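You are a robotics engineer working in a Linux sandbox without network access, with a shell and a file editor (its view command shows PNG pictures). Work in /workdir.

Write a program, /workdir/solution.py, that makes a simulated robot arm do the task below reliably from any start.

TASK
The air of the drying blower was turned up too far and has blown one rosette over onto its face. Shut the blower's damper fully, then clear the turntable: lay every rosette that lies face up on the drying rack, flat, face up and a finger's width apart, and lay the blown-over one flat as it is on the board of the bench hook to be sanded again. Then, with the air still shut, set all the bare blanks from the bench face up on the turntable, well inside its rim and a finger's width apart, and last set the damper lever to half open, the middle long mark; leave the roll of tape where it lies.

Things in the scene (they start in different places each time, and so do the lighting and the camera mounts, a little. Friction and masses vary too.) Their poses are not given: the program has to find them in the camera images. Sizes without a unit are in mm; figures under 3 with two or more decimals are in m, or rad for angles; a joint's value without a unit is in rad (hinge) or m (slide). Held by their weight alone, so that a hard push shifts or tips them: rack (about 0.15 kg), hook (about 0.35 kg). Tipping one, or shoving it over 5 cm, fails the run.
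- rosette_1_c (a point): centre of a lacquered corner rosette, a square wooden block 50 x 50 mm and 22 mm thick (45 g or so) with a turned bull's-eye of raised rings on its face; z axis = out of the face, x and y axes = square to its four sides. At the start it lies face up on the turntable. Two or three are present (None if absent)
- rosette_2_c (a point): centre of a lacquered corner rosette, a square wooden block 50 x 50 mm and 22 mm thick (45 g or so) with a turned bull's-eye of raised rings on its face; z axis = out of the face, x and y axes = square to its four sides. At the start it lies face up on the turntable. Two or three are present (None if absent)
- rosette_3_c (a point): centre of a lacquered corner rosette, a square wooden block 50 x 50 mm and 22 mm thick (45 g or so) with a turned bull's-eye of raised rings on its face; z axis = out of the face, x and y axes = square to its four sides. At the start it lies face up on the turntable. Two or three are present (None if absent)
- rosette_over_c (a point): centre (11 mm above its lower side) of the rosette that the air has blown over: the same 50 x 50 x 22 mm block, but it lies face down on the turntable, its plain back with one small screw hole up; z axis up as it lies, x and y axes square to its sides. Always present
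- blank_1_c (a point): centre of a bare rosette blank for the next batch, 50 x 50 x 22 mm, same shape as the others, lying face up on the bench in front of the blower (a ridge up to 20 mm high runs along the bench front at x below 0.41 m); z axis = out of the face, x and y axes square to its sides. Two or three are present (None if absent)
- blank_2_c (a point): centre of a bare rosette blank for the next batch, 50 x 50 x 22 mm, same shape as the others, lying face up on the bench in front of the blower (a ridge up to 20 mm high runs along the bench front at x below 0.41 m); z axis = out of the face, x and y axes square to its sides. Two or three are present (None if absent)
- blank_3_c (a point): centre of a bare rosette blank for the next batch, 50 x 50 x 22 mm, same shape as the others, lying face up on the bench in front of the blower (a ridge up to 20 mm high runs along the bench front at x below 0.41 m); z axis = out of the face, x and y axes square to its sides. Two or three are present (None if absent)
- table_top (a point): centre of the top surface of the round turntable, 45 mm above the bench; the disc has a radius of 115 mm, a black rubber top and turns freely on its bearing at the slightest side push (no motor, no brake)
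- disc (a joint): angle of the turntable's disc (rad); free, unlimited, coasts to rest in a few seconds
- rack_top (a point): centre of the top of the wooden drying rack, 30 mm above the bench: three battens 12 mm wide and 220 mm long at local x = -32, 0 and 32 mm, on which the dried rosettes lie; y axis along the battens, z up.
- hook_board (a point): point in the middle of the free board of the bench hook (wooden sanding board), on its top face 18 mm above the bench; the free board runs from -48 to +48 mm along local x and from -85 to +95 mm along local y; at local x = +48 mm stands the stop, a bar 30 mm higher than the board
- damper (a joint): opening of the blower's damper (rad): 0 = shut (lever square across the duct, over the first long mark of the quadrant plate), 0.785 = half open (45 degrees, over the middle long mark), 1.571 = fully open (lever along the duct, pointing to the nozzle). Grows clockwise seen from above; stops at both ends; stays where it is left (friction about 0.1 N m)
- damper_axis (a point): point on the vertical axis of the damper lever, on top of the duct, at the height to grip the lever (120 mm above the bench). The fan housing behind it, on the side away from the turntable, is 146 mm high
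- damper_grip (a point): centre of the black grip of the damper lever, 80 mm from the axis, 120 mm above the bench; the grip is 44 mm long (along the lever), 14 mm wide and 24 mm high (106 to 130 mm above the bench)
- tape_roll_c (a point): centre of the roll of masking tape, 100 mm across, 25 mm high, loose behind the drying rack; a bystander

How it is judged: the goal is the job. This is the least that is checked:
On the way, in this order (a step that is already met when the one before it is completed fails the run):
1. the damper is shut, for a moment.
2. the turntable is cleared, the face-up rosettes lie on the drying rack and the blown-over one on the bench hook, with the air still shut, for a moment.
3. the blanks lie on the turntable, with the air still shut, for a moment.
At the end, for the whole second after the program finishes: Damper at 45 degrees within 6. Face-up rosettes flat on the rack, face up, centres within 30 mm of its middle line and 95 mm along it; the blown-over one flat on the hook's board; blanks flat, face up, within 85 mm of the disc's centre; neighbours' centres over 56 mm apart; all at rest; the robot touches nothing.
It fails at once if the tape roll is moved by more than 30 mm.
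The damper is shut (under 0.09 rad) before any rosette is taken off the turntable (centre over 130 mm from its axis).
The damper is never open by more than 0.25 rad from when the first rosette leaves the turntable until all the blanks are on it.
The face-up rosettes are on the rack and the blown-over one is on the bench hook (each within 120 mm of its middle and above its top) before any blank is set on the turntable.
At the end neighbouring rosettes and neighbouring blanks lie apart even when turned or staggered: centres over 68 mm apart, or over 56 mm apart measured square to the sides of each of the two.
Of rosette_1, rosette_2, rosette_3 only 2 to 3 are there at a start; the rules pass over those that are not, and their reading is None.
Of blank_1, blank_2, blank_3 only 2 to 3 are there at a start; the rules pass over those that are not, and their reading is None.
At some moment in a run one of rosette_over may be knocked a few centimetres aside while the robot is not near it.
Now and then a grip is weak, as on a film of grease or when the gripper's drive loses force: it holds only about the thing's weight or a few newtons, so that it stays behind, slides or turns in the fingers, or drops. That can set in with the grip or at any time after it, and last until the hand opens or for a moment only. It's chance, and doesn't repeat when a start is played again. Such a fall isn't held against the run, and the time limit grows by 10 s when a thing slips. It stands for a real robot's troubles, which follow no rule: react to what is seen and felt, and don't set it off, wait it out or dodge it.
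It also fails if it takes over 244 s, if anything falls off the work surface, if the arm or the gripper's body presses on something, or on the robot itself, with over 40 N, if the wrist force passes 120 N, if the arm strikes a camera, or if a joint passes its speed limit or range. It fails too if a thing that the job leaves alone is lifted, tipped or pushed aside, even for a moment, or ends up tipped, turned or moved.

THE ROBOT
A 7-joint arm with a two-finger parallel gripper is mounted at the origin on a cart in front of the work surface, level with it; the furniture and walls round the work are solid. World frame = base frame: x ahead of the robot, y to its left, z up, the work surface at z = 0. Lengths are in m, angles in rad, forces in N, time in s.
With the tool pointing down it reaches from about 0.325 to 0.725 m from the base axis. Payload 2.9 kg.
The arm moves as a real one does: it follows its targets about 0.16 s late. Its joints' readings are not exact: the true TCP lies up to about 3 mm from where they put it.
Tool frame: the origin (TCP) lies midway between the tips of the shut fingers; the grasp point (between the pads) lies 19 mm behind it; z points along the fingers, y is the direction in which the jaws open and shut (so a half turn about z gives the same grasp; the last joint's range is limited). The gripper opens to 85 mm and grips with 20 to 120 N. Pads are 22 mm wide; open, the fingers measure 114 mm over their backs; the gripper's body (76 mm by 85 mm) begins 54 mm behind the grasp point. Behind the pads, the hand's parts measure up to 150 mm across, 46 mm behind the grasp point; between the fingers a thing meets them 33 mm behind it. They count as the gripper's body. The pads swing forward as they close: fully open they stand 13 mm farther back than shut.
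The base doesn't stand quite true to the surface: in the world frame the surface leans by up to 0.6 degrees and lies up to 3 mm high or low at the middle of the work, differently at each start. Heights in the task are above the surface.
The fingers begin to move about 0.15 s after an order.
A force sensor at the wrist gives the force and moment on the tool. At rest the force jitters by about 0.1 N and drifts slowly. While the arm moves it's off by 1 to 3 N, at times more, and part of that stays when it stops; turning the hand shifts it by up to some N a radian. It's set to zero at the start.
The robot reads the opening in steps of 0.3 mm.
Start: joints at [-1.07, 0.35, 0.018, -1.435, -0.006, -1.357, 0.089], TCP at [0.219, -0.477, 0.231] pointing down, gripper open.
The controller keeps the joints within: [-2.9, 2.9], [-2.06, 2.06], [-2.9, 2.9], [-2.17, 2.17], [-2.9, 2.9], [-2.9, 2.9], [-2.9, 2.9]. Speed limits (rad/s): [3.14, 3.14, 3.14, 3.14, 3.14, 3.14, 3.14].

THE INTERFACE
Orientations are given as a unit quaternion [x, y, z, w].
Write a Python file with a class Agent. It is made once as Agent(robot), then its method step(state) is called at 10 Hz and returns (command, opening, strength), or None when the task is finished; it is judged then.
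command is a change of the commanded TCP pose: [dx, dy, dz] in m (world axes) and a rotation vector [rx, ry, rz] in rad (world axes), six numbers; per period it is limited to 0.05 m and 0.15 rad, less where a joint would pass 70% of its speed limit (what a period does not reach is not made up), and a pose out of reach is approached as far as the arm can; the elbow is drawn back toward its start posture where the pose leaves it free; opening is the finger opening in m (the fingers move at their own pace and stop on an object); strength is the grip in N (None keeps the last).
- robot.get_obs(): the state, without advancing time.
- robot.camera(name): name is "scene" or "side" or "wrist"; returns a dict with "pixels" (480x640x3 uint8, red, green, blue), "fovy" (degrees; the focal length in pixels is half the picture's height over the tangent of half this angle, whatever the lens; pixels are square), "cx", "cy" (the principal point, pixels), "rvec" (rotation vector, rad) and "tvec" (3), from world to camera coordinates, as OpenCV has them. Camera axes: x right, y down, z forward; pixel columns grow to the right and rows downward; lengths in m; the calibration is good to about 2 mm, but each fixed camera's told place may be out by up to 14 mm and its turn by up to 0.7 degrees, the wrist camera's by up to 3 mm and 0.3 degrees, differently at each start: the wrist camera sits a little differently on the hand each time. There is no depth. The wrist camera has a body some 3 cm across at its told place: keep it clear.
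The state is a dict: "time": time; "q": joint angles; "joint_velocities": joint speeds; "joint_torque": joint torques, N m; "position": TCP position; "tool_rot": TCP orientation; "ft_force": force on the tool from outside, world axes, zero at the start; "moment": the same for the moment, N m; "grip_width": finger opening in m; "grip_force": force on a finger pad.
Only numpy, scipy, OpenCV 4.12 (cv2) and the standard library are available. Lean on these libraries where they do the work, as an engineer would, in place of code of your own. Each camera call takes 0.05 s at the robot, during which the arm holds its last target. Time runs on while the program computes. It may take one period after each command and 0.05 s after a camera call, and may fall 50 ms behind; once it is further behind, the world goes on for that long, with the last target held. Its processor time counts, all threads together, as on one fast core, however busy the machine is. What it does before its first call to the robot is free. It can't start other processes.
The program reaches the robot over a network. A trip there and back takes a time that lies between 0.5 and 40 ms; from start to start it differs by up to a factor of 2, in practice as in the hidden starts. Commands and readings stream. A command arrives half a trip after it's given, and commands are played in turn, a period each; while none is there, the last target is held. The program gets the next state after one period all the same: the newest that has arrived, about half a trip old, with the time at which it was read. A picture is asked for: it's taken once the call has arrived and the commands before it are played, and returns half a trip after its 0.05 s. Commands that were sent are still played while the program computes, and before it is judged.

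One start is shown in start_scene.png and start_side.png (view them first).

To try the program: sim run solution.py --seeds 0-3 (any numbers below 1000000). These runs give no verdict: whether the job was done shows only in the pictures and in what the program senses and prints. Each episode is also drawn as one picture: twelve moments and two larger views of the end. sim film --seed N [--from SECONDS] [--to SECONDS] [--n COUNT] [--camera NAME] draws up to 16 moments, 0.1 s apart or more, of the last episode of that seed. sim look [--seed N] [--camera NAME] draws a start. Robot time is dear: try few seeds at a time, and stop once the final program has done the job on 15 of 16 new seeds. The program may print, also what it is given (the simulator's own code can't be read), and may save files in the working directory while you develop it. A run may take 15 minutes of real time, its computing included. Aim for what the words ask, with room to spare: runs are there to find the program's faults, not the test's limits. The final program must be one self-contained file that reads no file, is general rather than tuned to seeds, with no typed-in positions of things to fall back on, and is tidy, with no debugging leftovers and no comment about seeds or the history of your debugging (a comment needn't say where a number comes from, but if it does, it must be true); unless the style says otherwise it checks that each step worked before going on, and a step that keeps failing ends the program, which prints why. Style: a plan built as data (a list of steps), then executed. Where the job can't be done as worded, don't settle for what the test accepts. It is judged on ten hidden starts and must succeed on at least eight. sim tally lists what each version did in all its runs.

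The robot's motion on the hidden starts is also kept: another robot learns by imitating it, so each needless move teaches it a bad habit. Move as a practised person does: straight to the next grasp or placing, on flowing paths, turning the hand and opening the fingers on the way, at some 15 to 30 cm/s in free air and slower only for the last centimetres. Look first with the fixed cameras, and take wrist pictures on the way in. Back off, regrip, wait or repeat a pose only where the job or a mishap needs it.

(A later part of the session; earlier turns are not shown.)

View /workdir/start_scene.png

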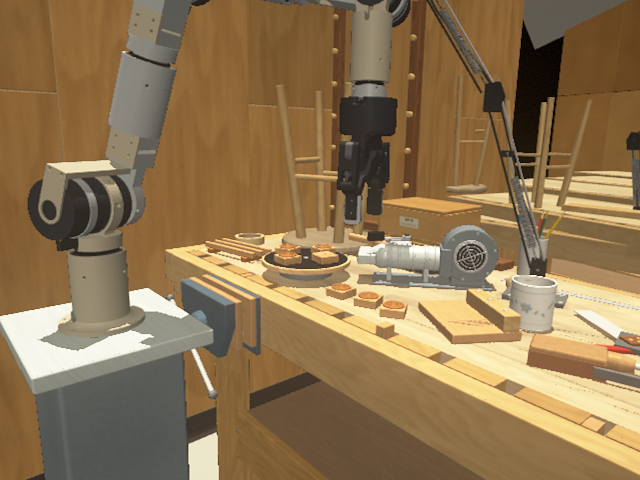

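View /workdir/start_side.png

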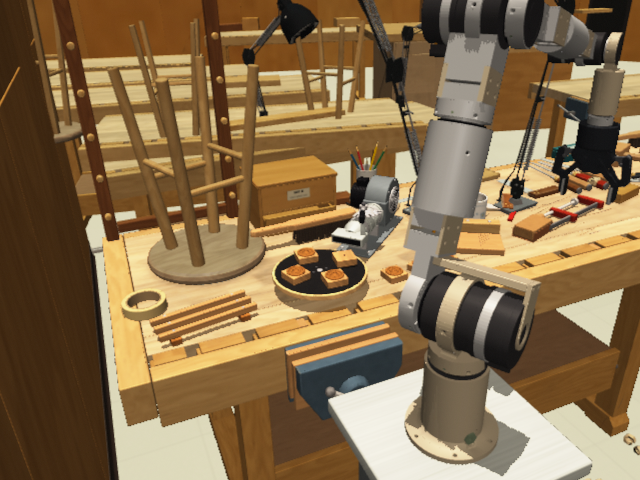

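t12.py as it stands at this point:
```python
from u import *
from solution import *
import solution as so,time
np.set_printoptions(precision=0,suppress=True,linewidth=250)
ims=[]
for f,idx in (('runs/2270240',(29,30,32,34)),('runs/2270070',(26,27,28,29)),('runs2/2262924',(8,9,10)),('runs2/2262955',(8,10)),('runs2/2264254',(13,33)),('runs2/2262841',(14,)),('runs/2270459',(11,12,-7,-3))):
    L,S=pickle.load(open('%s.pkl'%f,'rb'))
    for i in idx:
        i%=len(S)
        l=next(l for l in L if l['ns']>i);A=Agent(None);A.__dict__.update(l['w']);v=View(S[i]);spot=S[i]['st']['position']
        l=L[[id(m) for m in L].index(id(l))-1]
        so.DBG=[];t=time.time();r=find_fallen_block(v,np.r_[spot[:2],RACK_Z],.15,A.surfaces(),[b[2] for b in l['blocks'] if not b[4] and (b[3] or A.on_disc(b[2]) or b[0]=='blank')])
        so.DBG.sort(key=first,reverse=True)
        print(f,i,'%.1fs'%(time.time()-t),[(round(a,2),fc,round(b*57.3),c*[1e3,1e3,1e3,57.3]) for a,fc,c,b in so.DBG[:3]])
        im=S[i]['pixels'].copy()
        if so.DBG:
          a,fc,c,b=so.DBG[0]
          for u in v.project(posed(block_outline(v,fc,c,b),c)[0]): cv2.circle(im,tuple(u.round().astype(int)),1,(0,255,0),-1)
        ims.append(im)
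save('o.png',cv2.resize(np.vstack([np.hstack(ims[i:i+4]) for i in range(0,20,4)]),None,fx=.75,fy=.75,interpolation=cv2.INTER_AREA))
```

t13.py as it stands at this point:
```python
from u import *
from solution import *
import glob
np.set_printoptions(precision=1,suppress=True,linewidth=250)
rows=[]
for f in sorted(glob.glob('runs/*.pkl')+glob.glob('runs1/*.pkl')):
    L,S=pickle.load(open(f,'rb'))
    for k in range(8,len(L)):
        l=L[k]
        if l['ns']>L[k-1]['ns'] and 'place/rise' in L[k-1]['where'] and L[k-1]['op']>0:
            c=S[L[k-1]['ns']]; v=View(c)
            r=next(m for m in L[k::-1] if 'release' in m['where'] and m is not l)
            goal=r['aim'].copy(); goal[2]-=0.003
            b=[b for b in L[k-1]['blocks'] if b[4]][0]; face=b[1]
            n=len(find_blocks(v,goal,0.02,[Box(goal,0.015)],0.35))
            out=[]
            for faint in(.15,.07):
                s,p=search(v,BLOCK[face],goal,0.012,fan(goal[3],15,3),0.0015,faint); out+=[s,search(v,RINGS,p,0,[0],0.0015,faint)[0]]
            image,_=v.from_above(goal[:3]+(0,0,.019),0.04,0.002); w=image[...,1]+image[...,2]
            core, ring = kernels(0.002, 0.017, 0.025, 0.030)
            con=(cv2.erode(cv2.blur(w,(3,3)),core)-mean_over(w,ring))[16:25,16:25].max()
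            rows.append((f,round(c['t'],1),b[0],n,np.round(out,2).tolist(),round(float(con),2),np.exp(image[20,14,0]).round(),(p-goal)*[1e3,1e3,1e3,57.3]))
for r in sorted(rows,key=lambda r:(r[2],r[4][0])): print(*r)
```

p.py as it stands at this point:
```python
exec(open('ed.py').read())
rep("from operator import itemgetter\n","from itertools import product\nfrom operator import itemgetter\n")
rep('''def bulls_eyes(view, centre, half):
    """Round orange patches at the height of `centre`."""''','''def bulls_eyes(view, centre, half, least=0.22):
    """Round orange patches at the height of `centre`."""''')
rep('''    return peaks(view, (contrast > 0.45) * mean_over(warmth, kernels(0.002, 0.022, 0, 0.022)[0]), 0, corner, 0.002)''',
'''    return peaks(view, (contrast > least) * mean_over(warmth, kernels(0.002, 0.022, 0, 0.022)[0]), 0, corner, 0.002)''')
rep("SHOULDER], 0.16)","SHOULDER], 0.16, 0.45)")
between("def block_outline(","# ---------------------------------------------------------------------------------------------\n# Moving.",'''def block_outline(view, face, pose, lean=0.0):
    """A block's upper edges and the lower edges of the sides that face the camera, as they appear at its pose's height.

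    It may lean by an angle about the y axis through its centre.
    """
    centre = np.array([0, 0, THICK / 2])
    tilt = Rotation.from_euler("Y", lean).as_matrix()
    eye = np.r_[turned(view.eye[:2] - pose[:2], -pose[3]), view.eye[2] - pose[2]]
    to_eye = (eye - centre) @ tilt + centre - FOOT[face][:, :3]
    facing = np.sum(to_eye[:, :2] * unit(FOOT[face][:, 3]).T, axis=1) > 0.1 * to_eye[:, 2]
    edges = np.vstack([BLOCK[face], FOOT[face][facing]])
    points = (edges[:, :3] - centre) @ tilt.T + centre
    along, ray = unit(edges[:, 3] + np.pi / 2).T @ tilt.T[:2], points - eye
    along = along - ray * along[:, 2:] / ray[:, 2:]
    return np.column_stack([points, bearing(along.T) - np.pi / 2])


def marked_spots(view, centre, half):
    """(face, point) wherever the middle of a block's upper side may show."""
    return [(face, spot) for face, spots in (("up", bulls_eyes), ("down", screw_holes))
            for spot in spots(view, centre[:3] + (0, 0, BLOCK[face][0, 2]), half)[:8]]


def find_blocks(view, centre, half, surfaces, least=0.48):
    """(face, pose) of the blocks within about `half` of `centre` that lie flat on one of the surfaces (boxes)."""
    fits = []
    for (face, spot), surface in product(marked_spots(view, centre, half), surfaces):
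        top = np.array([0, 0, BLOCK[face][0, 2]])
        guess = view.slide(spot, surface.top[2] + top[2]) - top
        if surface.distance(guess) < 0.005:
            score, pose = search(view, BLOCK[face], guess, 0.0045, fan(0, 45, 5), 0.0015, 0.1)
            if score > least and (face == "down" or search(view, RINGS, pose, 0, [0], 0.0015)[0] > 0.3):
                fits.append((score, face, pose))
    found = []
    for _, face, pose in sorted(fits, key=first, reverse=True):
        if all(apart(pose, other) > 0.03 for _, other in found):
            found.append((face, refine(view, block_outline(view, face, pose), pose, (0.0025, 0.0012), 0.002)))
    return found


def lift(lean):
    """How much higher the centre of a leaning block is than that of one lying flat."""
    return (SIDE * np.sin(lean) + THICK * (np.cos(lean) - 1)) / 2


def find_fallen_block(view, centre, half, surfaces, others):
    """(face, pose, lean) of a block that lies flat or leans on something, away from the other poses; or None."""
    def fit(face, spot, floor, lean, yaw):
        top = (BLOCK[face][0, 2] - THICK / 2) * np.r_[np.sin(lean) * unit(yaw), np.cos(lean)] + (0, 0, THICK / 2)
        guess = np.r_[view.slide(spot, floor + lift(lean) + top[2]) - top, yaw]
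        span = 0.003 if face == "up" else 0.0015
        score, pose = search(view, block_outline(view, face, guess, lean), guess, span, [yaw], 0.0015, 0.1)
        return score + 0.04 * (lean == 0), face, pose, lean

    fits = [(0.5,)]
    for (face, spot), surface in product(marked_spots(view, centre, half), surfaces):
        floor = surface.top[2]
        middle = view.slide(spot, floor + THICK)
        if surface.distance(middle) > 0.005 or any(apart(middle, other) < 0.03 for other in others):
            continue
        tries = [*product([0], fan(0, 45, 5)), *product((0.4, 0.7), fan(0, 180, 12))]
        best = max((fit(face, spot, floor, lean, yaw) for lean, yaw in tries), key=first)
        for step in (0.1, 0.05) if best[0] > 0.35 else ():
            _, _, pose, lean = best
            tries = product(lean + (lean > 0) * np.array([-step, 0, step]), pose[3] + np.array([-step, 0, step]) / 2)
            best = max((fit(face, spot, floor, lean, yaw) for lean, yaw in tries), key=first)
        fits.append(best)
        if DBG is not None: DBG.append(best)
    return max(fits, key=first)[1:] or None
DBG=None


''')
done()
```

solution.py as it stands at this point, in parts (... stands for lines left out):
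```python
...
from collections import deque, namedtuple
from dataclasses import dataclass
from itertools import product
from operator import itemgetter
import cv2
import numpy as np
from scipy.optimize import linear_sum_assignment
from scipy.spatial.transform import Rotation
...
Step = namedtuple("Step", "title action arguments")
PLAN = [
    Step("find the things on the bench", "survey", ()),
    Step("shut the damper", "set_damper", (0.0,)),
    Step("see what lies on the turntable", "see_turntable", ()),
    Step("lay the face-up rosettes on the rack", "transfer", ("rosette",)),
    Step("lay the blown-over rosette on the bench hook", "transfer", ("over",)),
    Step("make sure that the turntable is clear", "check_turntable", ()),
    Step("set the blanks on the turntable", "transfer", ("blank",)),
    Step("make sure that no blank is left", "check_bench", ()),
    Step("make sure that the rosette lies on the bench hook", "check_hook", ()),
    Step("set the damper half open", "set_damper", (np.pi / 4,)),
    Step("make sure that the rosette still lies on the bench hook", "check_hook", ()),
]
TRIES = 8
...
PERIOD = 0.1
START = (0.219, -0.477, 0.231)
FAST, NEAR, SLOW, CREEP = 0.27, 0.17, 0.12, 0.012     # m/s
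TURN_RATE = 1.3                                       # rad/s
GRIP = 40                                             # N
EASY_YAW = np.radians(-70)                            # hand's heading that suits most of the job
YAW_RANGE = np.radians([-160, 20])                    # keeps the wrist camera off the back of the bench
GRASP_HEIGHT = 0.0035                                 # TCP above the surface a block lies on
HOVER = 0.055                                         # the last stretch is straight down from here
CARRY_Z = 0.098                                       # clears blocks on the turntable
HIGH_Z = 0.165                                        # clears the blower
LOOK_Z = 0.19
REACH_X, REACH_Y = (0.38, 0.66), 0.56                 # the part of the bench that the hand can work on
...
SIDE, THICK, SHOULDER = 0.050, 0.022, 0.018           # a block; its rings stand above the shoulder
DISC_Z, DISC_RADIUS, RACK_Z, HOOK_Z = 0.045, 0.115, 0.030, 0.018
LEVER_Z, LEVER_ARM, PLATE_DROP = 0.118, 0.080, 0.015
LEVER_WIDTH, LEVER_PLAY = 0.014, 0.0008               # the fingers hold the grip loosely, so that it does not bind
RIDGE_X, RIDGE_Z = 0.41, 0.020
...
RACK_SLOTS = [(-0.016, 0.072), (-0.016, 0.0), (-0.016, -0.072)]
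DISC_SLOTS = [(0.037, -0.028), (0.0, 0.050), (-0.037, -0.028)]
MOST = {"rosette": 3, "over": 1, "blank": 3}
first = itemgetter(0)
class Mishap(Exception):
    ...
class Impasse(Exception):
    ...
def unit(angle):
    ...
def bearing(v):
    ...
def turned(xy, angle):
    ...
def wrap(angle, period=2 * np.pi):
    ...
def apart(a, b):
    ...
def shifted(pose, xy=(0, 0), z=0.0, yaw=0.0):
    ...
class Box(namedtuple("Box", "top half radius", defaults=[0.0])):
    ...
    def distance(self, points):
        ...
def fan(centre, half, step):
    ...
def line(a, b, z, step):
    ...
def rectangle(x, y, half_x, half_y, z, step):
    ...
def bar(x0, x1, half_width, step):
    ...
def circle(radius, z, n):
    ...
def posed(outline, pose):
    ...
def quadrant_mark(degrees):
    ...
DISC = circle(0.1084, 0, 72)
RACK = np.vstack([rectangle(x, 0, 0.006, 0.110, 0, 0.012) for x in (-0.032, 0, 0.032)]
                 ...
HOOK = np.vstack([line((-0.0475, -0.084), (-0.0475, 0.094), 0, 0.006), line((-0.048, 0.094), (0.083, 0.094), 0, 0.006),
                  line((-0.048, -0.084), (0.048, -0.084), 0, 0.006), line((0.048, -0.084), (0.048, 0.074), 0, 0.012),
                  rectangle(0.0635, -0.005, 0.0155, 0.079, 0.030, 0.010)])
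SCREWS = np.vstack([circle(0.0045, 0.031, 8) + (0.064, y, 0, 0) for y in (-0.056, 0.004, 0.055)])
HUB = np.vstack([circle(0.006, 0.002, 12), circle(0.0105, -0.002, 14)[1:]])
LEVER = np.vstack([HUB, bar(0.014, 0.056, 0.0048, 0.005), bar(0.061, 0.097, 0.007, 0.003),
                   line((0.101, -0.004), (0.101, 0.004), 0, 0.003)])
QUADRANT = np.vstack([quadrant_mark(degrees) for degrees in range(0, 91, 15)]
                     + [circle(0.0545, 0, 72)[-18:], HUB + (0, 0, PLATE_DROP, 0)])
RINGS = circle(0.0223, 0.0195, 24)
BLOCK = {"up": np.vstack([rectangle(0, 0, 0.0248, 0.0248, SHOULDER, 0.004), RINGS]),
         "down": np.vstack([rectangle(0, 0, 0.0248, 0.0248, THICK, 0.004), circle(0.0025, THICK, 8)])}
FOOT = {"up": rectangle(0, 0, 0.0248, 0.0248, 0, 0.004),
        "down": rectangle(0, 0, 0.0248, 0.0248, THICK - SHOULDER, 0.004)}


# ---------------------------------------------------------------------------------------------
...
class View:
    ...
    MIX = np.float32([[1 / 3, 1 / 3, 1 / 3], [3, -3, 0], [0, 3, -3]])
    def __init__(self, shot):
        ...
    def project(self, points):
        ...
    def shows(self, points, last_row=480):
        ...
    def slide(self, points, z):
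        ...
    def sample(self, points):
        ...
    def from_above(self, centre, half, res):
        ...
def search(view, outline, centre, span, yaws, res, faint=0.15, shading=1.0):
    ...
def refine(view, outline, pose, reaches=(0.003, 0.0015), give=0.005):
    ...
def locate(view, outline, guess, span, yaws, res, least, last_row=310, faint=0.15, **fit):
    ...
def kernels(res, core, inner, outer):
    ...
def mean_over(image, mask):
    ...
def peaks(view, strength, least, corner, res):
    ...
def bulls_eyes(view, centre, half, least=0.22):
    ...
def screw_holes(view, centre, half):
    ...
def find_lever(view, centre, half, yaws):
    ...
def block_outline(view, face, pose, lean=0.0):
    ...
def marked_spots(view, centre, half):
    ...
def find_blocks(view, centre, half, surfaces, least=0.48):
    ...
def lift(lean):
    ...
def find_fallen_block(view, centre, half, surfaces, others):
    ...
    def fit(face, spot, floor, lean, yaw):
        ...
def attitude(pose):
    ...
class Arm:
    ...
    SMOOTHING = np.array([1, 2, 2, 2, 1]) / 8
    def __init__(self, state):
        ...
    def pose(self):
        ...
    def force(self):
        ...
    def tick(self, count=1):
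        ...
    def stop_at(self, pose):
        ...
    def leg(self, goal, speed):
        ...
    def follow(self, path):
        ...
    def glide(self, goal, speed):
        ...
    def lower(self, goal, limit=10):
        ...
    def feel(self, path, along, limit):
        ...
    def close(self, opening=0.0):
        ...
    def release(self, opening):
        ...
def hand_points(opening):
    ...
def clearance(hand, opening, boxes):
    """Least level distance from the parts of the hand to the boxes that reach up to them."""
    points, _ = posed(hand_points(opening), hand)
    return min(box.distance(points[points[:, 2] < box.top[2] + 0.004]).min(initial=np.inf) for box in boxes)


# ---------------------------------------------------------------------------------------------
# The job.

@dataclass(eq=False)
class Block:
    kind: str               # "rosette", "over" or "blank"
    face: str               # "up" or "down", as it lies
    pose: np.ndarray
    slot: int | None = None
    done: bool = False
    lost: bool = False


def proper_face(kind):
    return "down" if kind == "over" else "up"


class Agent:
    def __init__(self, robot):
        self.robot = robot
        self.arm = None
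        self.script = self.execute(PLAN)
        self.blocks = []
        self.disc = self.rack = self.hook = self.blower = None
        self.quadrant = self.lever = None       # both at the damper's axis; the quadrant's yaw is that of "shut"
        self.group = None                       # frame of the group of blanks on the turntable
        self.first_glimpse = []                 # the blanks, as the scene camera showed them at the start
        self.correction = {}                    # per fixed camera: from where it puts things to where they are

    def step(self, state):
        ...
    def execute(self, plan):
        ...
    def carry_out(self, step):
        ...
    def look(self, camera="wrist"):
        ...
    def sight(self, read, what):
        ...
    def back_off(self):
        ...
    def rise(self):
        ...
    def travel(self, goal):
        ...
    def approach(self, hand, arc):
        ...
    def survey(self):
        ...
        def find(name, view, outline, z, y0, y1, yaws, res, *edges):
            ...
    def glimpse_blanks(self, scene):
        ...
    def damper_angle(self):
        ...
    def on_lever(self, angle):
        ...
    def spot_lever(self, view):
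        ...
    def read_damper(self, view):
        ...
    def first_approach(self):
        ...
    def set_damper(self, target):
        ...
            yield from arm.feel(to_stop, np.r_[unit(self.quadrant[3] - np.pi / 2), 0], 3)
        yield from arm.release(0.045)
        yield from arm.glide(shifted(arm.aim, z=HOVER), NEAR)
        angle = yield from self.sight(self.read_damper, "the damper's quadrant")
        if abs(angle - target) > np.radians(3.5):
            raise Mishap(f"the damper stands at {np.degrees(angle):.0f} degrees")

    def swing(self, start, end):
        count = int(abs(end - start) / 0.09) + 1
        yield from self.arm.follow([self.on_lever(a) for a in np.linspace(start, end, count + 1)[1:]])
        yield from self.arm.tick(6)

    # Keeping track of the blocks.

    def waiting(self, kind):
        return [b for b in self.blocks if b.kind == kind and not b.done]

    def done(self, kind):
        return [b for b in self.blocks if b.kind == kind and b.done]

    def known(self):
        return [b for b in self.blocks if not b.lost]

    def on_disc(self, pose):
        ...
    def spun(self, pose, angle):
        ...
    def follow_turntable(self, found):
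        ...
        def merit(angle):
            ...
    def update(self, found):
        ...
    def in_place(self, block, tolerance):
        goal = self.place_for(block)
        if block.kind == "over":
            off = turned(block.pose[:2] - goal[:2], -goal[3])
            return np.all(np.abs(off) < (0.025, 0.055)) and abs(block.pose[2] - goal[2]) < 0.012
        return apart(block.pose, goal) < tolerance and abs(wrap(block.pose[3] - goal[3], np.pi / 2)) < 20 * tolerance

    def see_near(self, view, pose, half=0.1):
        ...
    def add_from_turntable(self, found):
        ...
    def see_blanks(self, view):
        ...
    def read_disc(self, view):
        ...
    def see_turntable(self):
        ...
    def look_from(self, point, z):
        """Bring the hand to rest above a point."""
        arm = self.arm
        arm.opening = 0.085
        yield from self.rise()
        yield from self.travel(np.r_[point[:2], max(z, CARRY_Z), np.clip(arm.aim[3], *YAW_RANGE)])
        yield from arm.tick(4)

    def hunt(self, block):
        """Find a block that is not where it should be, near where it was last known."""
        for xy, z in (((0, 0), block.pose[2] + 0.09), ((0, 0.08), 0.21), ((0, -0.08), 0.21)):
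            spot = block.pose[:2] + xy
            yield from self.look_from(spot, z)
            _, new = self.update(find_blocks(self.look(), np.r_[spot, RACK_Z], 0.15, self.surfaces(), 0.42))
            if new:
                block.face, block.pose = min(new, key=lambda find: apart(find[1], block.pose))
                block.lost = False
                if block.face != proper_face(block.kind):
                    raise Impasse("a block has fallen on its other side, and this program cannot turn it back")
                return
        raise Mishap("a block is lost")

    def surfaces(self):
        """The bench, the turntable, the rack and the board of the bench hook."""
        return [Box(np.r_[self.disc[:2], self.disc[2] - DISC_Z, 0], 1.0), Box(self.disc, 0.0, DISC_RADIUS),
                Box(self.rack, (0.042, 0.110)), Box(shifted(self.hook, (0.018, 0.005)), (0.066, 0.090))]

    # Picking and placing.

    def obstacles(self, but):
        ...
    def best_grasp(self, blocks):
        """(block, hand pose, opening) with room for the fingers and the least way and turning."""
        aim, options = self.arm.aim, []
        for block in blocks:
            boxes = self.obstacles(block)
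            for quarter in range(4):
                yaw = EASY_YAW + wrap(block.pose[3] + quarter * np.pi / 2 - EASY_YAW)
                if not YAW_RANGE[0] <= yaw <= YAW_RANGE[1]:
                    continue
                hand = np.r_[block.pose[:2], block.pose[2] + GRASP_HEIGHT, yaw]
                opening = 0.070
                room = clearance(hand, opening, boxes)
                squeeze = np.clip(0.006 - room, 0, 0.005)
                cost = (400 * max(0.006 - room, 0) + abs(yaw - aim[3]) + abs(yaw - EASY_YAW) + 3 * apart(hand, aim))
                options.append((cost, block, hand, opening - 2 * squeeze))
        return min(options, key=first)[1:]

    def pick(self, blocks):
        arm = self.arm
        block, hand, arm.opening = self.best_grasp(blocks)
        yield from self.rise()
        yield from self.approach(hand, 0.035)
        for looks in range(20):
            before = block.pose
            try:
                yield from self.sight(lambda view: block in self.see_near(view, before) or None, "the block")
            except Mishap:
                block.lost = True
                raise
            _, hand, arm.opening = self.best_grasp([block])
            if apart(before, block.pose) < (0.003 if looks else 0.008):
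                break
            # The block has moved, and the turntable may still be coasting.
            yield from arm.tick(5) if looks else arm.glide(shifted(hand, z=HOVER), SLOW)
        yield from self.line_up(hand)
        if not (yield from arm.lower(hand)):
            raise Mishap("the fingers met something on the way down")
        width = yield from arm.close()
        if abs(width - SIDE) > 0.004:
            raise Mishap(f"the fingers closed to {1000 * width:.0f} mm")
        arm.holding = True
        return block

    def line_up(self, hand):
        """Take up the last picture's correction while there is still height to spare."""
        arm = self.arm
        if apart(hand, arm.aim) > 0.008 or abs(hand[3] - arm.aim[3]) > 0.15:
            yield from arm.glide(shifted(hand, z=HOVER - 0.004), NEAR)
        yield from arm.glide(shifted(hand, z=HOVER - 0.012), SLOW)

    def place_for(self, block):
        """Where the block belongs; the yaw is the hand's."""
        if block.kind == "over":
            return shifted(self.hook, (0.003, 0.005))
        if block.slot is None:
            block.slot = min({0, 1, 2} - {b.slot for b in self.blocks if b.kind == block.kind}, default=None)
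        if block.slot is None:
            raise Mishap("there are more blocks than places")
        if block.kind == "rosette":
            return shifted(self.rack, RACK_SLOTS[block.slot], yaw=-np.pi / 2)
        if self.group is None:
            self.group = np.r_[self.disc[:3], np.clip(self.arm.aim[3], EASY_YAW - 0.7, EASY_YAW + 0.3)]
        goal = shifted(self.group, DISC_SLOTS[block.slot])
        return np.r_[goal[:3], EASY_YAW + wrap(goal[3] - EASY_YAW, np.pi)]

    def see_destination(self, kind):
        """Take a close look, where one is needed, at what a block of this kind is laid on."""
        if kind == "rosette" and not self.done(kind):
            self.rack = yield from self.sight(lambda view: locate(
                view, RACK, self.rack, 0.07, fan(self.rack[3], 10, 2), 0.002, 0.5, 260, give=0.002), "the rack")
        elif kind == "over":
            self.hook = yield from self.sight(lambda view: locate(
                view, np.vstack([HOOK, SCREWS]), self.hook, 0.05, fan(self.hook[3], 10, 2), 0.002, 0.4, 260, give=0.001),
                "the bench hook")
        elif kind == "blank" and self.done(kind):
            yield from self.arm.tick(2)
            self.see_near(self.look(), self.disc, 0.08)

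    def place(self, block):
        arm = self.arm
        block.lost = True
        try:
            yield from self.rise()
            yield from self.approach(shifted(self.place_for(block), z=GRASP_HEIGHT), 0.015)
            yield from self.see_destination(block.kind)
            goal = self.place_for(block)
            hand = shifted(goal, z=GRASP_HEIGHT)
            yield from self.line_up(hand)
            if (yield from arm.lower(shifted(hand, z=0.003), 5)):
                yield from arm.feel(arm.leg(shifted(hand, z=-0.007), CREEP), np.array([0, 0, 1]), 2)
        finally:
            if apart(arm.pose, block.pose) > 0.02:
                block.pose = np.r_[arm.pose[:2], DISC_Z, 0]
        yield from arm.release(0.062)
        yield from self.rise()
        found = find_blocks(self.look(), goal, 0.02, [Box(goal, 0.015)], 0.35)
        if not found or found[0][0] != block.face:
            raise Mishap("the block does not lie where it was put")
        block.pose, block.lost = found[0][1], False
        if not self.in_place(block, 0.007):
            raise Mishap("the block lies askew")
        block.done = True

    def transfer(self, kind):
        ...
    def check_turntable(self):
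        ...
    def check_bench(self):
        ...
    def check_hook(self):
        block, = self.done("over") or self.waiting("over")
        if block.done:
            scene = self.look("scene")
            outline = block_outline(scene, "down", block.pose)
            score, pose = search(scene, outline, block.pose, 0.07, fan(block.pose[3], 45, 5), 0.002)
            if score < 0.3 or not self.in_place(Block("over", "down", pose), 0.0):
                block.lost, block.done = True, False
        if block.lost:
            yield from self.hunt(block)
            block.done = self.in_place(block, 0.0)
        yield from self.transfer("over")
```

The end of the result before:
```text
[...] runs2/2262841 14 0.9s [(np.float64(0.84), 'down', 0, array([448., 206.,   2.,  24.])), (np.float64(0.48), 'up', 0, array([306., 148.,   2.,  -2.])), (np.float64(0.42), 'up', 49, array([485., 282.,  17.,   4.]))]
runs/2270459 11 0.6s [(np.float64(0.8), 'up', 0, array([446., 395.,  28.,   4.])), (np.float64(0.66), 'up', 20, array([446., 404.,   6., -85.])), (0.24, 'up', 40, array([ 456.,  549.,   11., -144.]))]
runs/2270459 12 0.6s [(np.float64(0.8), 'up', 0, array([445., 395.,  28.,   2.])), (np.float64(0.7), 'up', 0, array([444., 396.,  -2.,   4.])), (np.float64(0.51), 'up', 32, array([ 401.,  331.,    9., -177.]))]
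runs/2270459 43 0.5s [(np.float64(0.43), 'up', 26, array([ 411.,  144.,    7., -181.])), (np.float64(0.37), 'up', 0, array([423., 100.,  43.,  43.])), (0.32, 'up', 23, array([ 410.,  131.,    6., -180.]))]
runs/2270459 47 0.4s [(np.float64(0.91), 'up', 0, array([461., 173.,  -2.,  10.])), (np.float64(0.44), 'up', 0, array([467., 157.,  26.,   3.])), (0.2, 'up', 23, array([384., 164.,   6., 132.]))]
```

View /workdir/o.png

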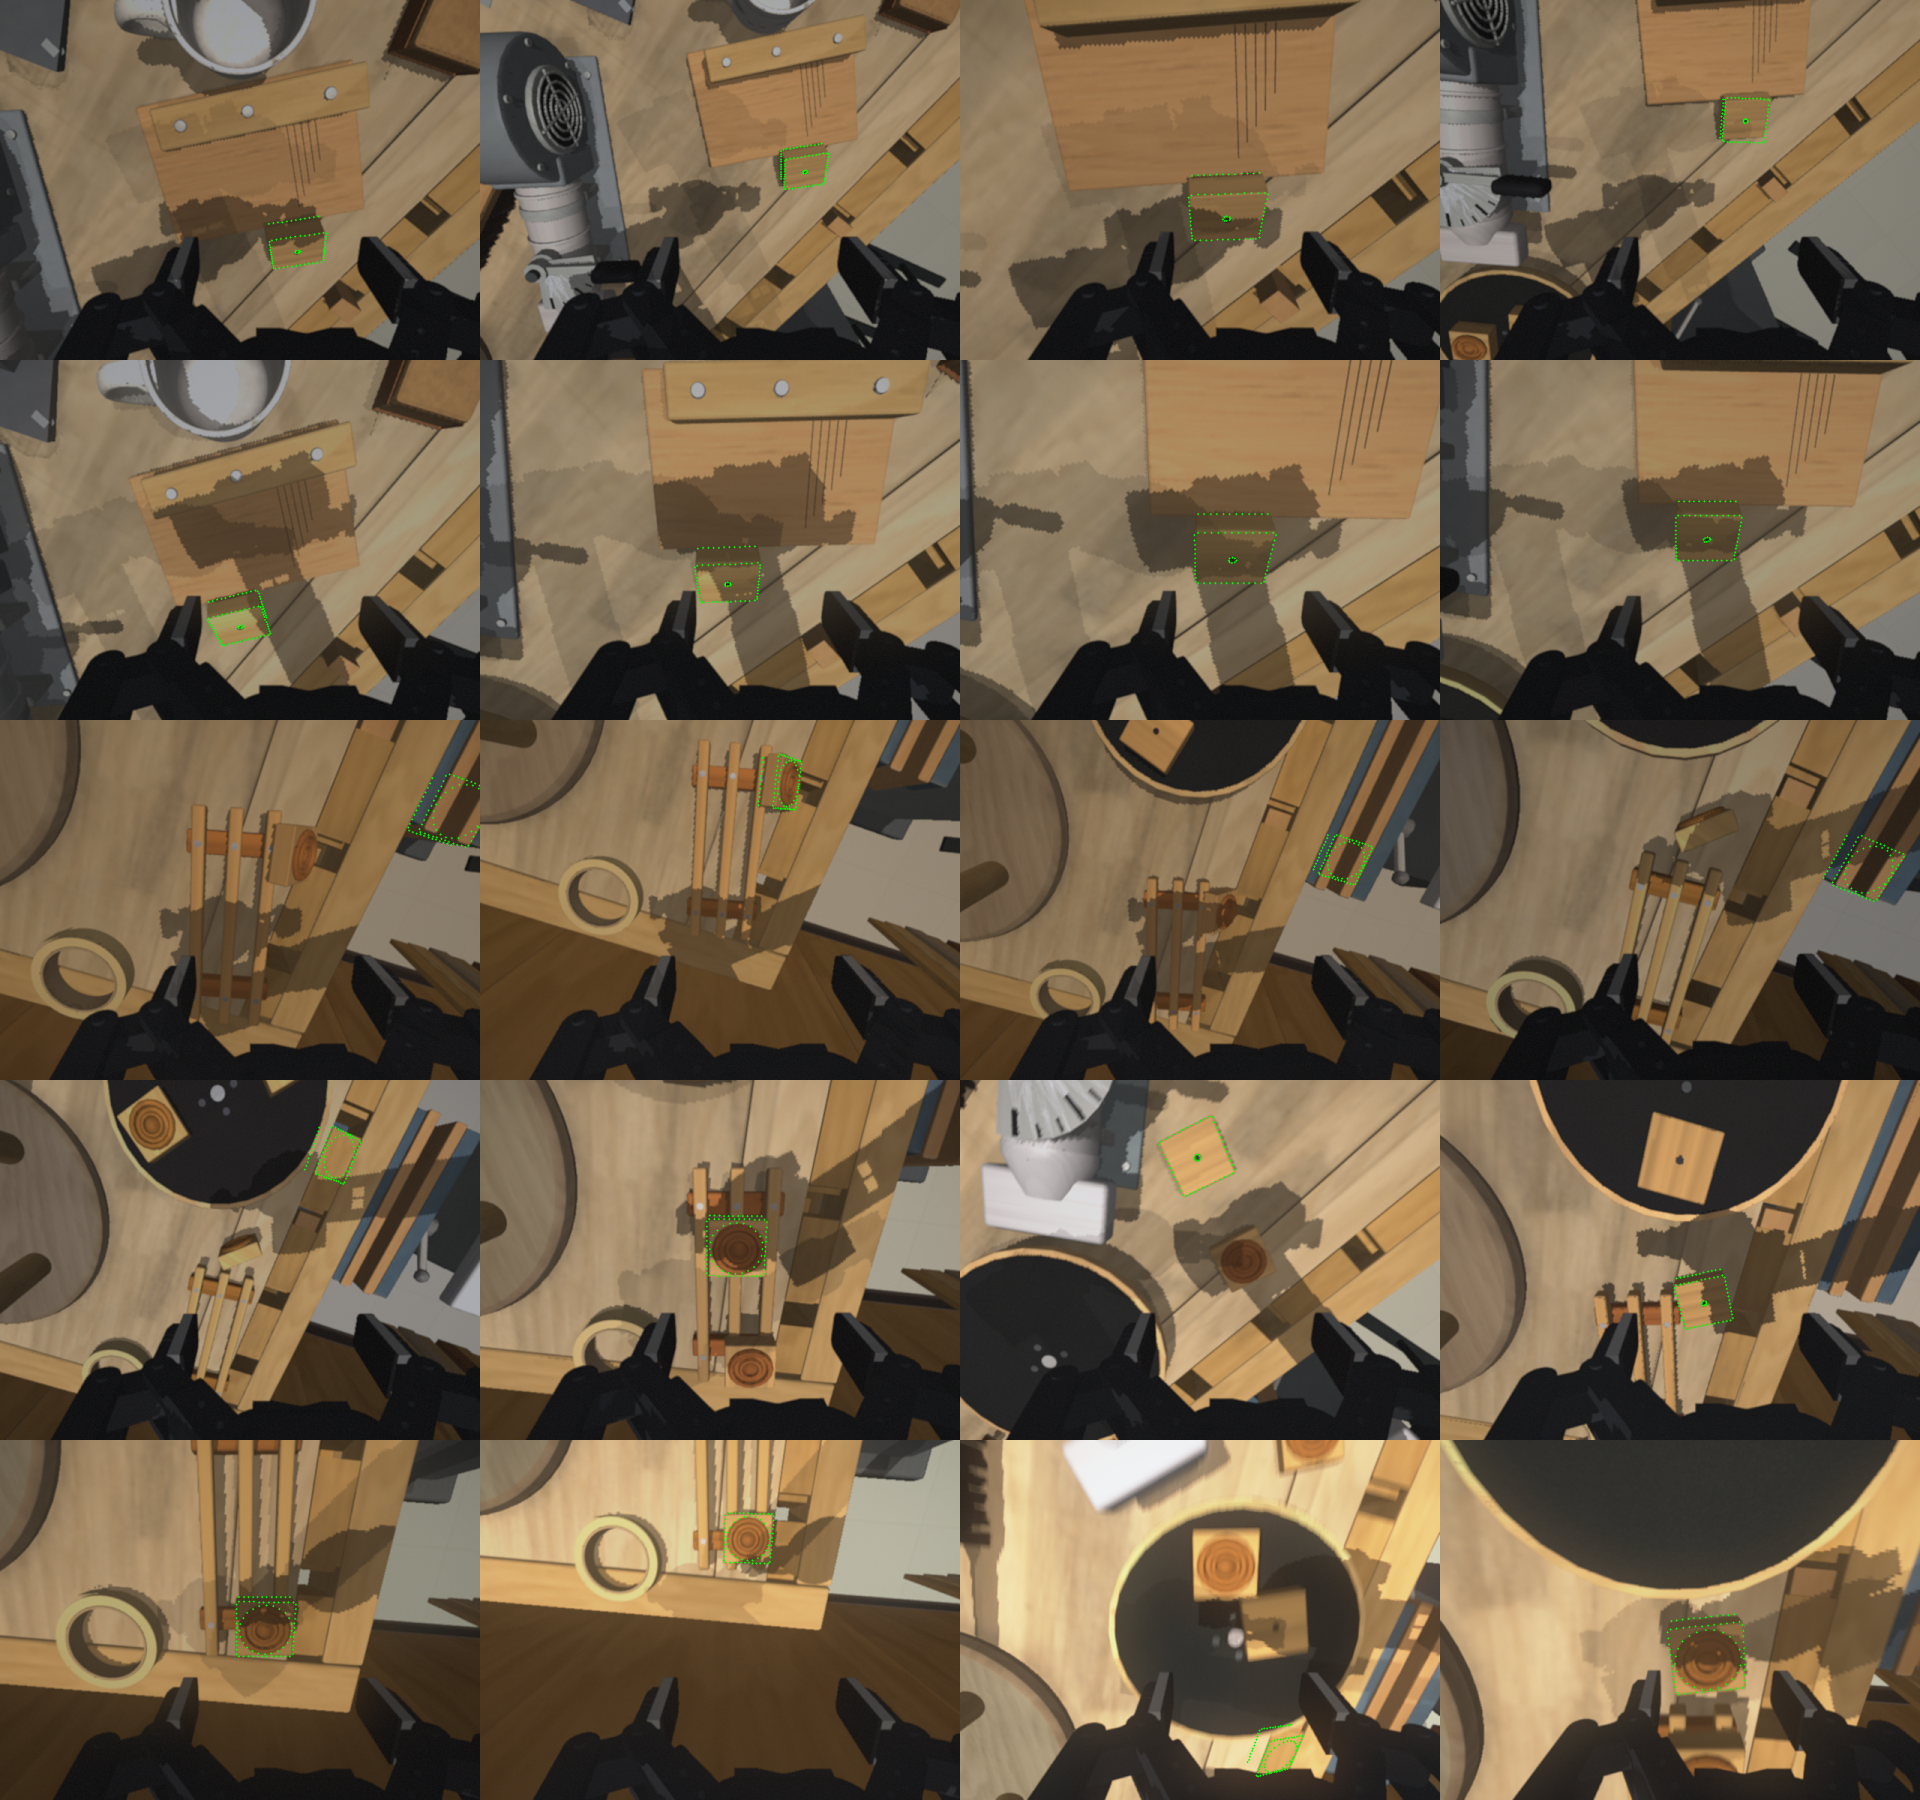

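```bash
cd /workdir && cat > p.py <<'E'
exec(open('ed.py').read())
rep('''def find_blocks(view, centre, half, surfaces, least=0.48):''','''def shows_rings(view, pose, lean=0.0):
    rings = block_outline(view, "up", pose, lean)[:len(RINGS)]
    return search(view, rings, pose, 0.001, [pose[3]], 0.0015, 0.1)[0] > 0.4


def find_blocks(view, centre, half, surfaces, least=0.48):''')
rep('''search(view, RINGS, pose, 0, [0], 0.0015)[0] > 0.3):''','''shows_rings(view, pose)):''')
rep('''BLOCK = {"up": np.vstack([rectangle(0, 0, 0.0248, 0.0248, SHOULDER, 0.004), RINGS]),''','''BLOCK = {"up": np.vstack([RINGS, rectangle(0, 0, 0.0248, 0.0248, SHOULDER, 0.004)]),''')
rep('''        fits.append(best)
''','''        if face == "down" or shows_rings(view, *best[2:]):
            fits.append(best)
''')
rep("if DBG is not None: DBG.append(best)",'if DBG is not None and fits[-1] is best: DBG.append(best)')

# lever
rep('''    def swing(self, start, end):
        count = int(abs(end - start) / 0.09) + 1
        yield from self.arm.follow([self.on_lever(a) for a in np.linspace(start, end, count + 1)[1:]])
        yield from self.arm.tick(6)
''','''    def swing(self, start, end):
        """Take the lever along its arc. The hand's position trails more than its heading, so it is given a lead."""
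        arm, way = self.arm, np.sign(end - start)
        angles = np.linspace(start, end, int(abs(end - start) / 0.09) + 2)[1:]
        ahead = way * np.minimum(way * angles + 0.06, way * end)
        yield from arm.follow([np.r_[self.on_lever(a)[:3], self.on_lever(b)[3]] for a, b in zip(ahead, angles)])
        yield from arm.tick(5)
        for _ in range(12):
            if way * wrap(bearing(arm.pose - self.quadrant) - self.quadrant[3] + end) < 0.02:
                break
            yield from arm.tick()
''')

# leaning blocks
rep('''    slot: int | None = None
''','''    lean: float = 0.0
    slot: int | None = None
''')
rep('''    lost: bool = False

''','''    lost: bool = False

    @property
    def grasp_height(self):
        """A leaning block is taken higher up, clear of what it leans on."""
        return GRASP_HEIGHT + lift(self.lean) / 2

''')
between("    def hunt(self, block):","    def surfaces(self):",'''    def hunt(self, block):
        """Find a block that is not where it should be, near where it was last known."""
        for xy in ((0, 0), (0, 0.08), (0, -0.08), (-0.06, 0), (0.08, 0)):
            spot = block.pose[:2] + xy
            spot[0] = np.clip(spot[0], *REACH_X)
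            yield from self.look_from(spot, LOOK_Z + 0.02 if any(xy) else block.pose[2] + 0.09)
            view, area = self.look(), (np.r_[spot, RACK_Z], 0.15, self.surfaces())
            self.update(find_blocks(view, *area))
            if found := find_fallen_block(view, *area, [b.pose for b in self.known()]):
                block.face, block.pose, block.lean = found
                block.lost = False
                if block.face != proper_face(block.kind):
                    raise Impasse("a block has fallen on its other side, and this program cannot turn it back")
                return
        raise Impasse("a block is lost, or stands on edge")

''')
rep("for quarter in range(4):","for quarter in range(0, 4, 2 if block.lean else 1):")
rep("block.pose[2] + GRASP_HEIGHT, yaw]","block.pose[2] + block.grasp_height, yaw]")
between("        for looks in range(20):","        yield from self.line_up(hand)\n        if not (yield from arm.lower(hand)):","""        if not block.lean:
            hand = yield from self.home_in(block)
""")
rep('''    def line_up(self, hand):''','''    def home_in(self, block):
        """The hand pose for the block, from a close look."""
        arm = self.arm
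        for looks in range(20):
            before = block.pose
            try:
                yield from self.sight(lambda view: block in self.see_near(view, before) or None, "the block")
            except Mishap:
                block.lost = True
                raise
            _, hand, arm.opening = self.best_grasp([block])
            if apart(before, block.pose) < (0.003 if looks else 0.008):
                break
            # The block has moved, and the turntable may still be coasting.
            yield from arm.tick(5) if looks else arm.glide(shifted(hand, z=HOVER), SLOW)
        return hand

    def line_up(self, hand):''')
rep('''        block.lost = True
        try:
            yield from self.rise()
            yield from self.approach(shifted(self.place_for(block), z=GRASP_HEIGHT), 0.015)''','''        height = block.grasp_height + lift(block.lean)
        block.lost, block.lean = True, 0.0
        try:
            yield from self.rise()
            yield from self.approach(shifted(self.place_for(block), z=height), 0.015)''')
rep("hand = shifted(goal, z=GRASP_HEIGHT)","hand = shifted(goal, z=height)")
rep("[Box(goal, 0.015)], 0.35)","[Box(goal, 0.015)], 0.4)")
rep("return shifted(self.hook, (0.003, 0.005))","return shifted(self.hook, (0.012, 0.005))")
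rep('''            off = turned(block.pose[:2] - goal[:2], -goal[3])
            return np.all(np.abs(off) < (0.025, 0.055)) and abs(block.pose[2] - goal[2]) < 0.012''','''            off = turned(block.pose[:2] - self.hook[:2], -self.hook[3])
            return np.all(np.abs(off) < (0.024, 0.055)) and abs(block.pose[2] - goal[2]) < 0.012 and not block.lean''')
rep('''        if kind == "rosette" and not self.done(kind):
''','''        if kind == "rosette" and kind not in self.surveyed:
''')
rep('''        elif kind == "over":
            self.hook =''','''        elif kind == "over" and kind not in self.surveyed:
            self.hook =''')
rep('''            self.see_near(self.look(), self.disc, 0.08)
''','''            self.see_near(self.look(), self.disc, 0.08)
        self.surveyed.add(kind)
''')
rep('''        self.first_glimpse = [] ''','''        self.surveyed = set()                   # the kinds of block whose destination has been seen from close by
        self.first_glimpse = [] ''')
rep('''                block.lost, block.done = True, False
''','''                block.lost, block.done = True, False
                block.pose = pose if score > 0.3 else block.pose
''')
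done()
E
python3 p.py; python3 t12.py;  python3 t13.py | awk '$4==0'; sed -i 's/^        im=S/        print("    flat",[(a,b*[1e3,1e3,1e3,57.3]) for a,b in find_blocks(v,np.r_[spot[:2],RACK_Z],.15,A.surfaces())])\n&/' t12.py; python3 t12.py | grep -c flat; python3 t12.py | grep flat; cat e6.py
```

```text
runs/2270240 29 0.8s [(np.float64(0.71), 'down', 26, array([ 486., -404.,    6.,  136.]))]
runs/2270240 30 0.8s [(np.float64(0.78), 'down', 26, array([ 487., -402.,    6.,  136.]))]
runs/2270240 32 0.7s [(np.float64(0.77), 'down', 26, array([ 487., -404.,    6.,  136.]))]
runs/2270240 34 1.0s [(np.float64(0.63), 'down', 0, array([ 481., -400.,   -3.,   43.])), (0.28, 'down', 0, array([ 385., -383.,   -3.,    0.])), (0.1, 'down', 0, array([ 479., -439.,   -3.,   -5.]))]
runs/2270070 26 0.7s [(np.float64(0.81), 'down', 23, array([ 516., -363.,    4.,  140.]))]
runs/2270070 27 0.6s [(np.float64(0.73), 'down', 26, array([ 516., -362.,    5.,  140.]))]
runs/2270070 28 0.7s [(np.float64(0.74), 'down', 26, array([ 515., -363.,    5.,  140.]))]
runs/2270070 29 0.7s [(np.float64(0.78), 'down', 26, array([ 516., -363.,    5.,  140.]))]
runs2/2262924 8 0.7s [(0.23, 'down', 40, array([ 426.,  359.,   42., -120.])), (0.19, 'down', 23, array([ 414.,  377.,    7., -120.]))]
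runs2/2262924 9 0.4s []
runs2/2262924 10 0.7s [(0.25, 'down', 40, array([ 424.,  354.,   42., -108.])), (0.25, 'down', 40, array([ 415.,  376.,   12., -108.])), (0.15, 'down', 40, array([510., 251.,  42.,   0.]))]
runs2/2262955 8 0.8s [(0.29, 'up', 40, array([545., 378.,   8.,  48.])), (0.28, 'down', 23, array([ 429.,  345.,   34., -108.])), (0.16, 'down', 40, array([426., 359.,   8., 144.]))]
runs2/2262955 10 0.7s [(0.28, 'down', 40, array([444., 196.,   8.,  96.])), (0.18, 'down', 23, array([507., 223.,   4.,  24.])), (0.17, 'down', 40, array([ 448.,  208.,   38., -156.]))]
runs2/2264254 13 0.9s [(np.float64(0.8), 'up', 0, array([479., 276.,  26.,   5.])), (np.float64(0.69), 'up', 20, array([477., 283.,   4., -83.])), (0.27, 'up', 40, array([372., 217.,   9., 120.]))]
runs2/2264254 33 0.4s [(np.float64(0.99), 'down', 0, array([ 573., -197.,   -4.,  -20.]))]
runs2/2262841 14 0.9s [(np.float64(0.84), 'down', 0, array([448., 206.,   2.,  24.])), (0.24, 'down', 0, array([474., 213.,   2.,  10.])), (0.18, 'down', 0, array([478., 199.,  28.,   0.]))]
runs/2270459 11 0.8s [(np.float64(0.75), 'up', 0, array([447., 395.,  28.,   4.])), (np.float64(0.54), 'up', 0, array([443., 409.,  -2.,  -5.])), (0.1, 'down', 0, array([513., 256.,  -2., -25.]))]
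runs/2270459 12 0.7s [(np.float64(0.8), 'up', 0, array([445., 395.,  28.,   2.])), (np.float64(0.7), 'up', 0, array([444., 396.,  -2.,   4.]))]
runs/2270459 43 0.3s [(np.float64(0.45), 'up', 29, array([ 437.,   99.,   53., -180.]))]
runs/2270459 47 0.5s [(np.float64(0.92), 'up', 0, array([461., 174.,  -2.,  10.])), (np.float64(0.48), 'up', 0, array([468., 157.,  26.,   4.]))]
runs1/2252747.pkl 41.1 over 0 [0.27, 0.02, 0.34, 0.11] -0.02 127.0 [ 1.5 10.5  0.  -3. ]
runs1/2252747.pkl 46.8 over 0 [0.27, 0.07, 0.36, 0.13] 0.15 108.0 [-1.5  7.5  0.  -3. ]
runs1/2252747.pkl 35.5 over 0 [0.3, 0.13, 0.4, 0.14] 0.21 94.0 [-1.5 12.   0.   0. ]
runs1/2254787.pkl 42.6 over 0 [0.31, 0.03, 0.38, 0.05] -0.1 89.0 [-12.   0.   0.   0.]
runs1/2252747.pkl 29.8 over 0 [0.37, 0.05, 0.44, 0.03] -0.02 79.0 [ 3.  10.5  0.   0. ]
20
    flat []
    flat [('down', array([ 485., -403.,   -3.,  -45.]))]
    flat []
    flat [('down', array([ 485., -404.,   -2.,  -44.]))]
    flat []
    flat []
    flat []
    flat [('down', array([ 514., -362.,   -3.,  -43.]))]
    flat []
    flat []
    flat [('down', array([546.,  84.,  44., -18.]))]
    flat []
    flat [('up', array([590.,  75.,  39., -39.]))]
    flat [('up', array([451., 395.,  26.,   6.])), ('up', array([478., 276.,  27.,   5.]))]
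    flat [('down', array([ 573., -198.,   -5.,  -20.])), ('up', array([ 474., -161.,   -4.,  -16.]))]
    flat [('down', array([496.,  81.,  46.,  -4.])), ('down', array([448., 206.,   2.,  23.]))]
    flat [('up', array([447., 394.,  29.,   4.]))]
    flat [('up', array([446., 396.,  27.,   4.]))]
    flat [('up', array([523., -52.,  44.,  13.])), ('down', array([472., -12.,  44.,  21.]))]
    flat [('up', array([461., 173.,  -1.,  10.]))]
from u import *
from solution import *
import time
np.set_printoptions(precision=0,suppress=True,linewidth=250)
U=np.array([1e3,1e3,1e3,57.3])
RR=[pickle.load(open(f,'rb')) for f in sorted(glob.glob('fly/*'))]; T=pickle.load(open('truth.pkl','rb'))
def empt(v,disc):
    image,_=v.from_above(disc,.092,.002)
    inside,_=kernels(0.002, 0.092, 0, 0.002 * (len(image) // 2 + 0.5))
    w=image.sum(axis=2); w[inside==0]=np.inf
    so=w - cv2.erode(cv2.blur(np.minimum(w, 20), (9, 9)), np.ones((35, 35)))
    return round(np.mean(so[inside>0]>1.5),3)
for (L,S),(disc,rack) in zip(RR,T):
    class Rb:
        def camera(s,n): return S[0 if n=='scene' else 1]
    A=Agent(Rb());t=time.time();A.step(L[0]['st']);t=time.time()-t; V=[View(c) for c in S[:9]]
    o='t%.1f bl%s rack%s'%(t,A.blower*1e3,((A.rack+disc-A.disc-rack)*U)[[0,1,3]])
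    A.see_blanks(V[2]); o+=' n%d/%d hook%s'%(len(A.blocks),len(A.first_glimpse),A.hook*U)
    if A.spot_lever(V[3]) is None: o+=' MISS';A.spot_lever(V[4])
    if A.lever is None: print(o);continue
    o+=' dam %.0f'%np.degrees(A.damper_angle()); o+=' %.0f'%np.degrees(A.read_damper(V[4]) or np.nan)
    A.read_disc(V[5]); o+=' '+''.join(b.kind[0] for b in A.blocks)+' rack%s'%((A.rack-rack)*U)
    r=locate(V[7],RACK,A.rack,.07,fan(A.rack[3],10,2),.002,.5,260,give=.002); o+=' %s'%((r-rack)*U)
    V[1].eye+=A.correction['side']; print(o,empt(V[1],disc))
for f in ('2243584','2243972','2244173'):
  L,S=pickle.load(open('runs0/%s.pkl'%f,'rb'))
  print([empt(View(c),L[0]['w']['disc']) for c in S if c['name']=='side'])
```

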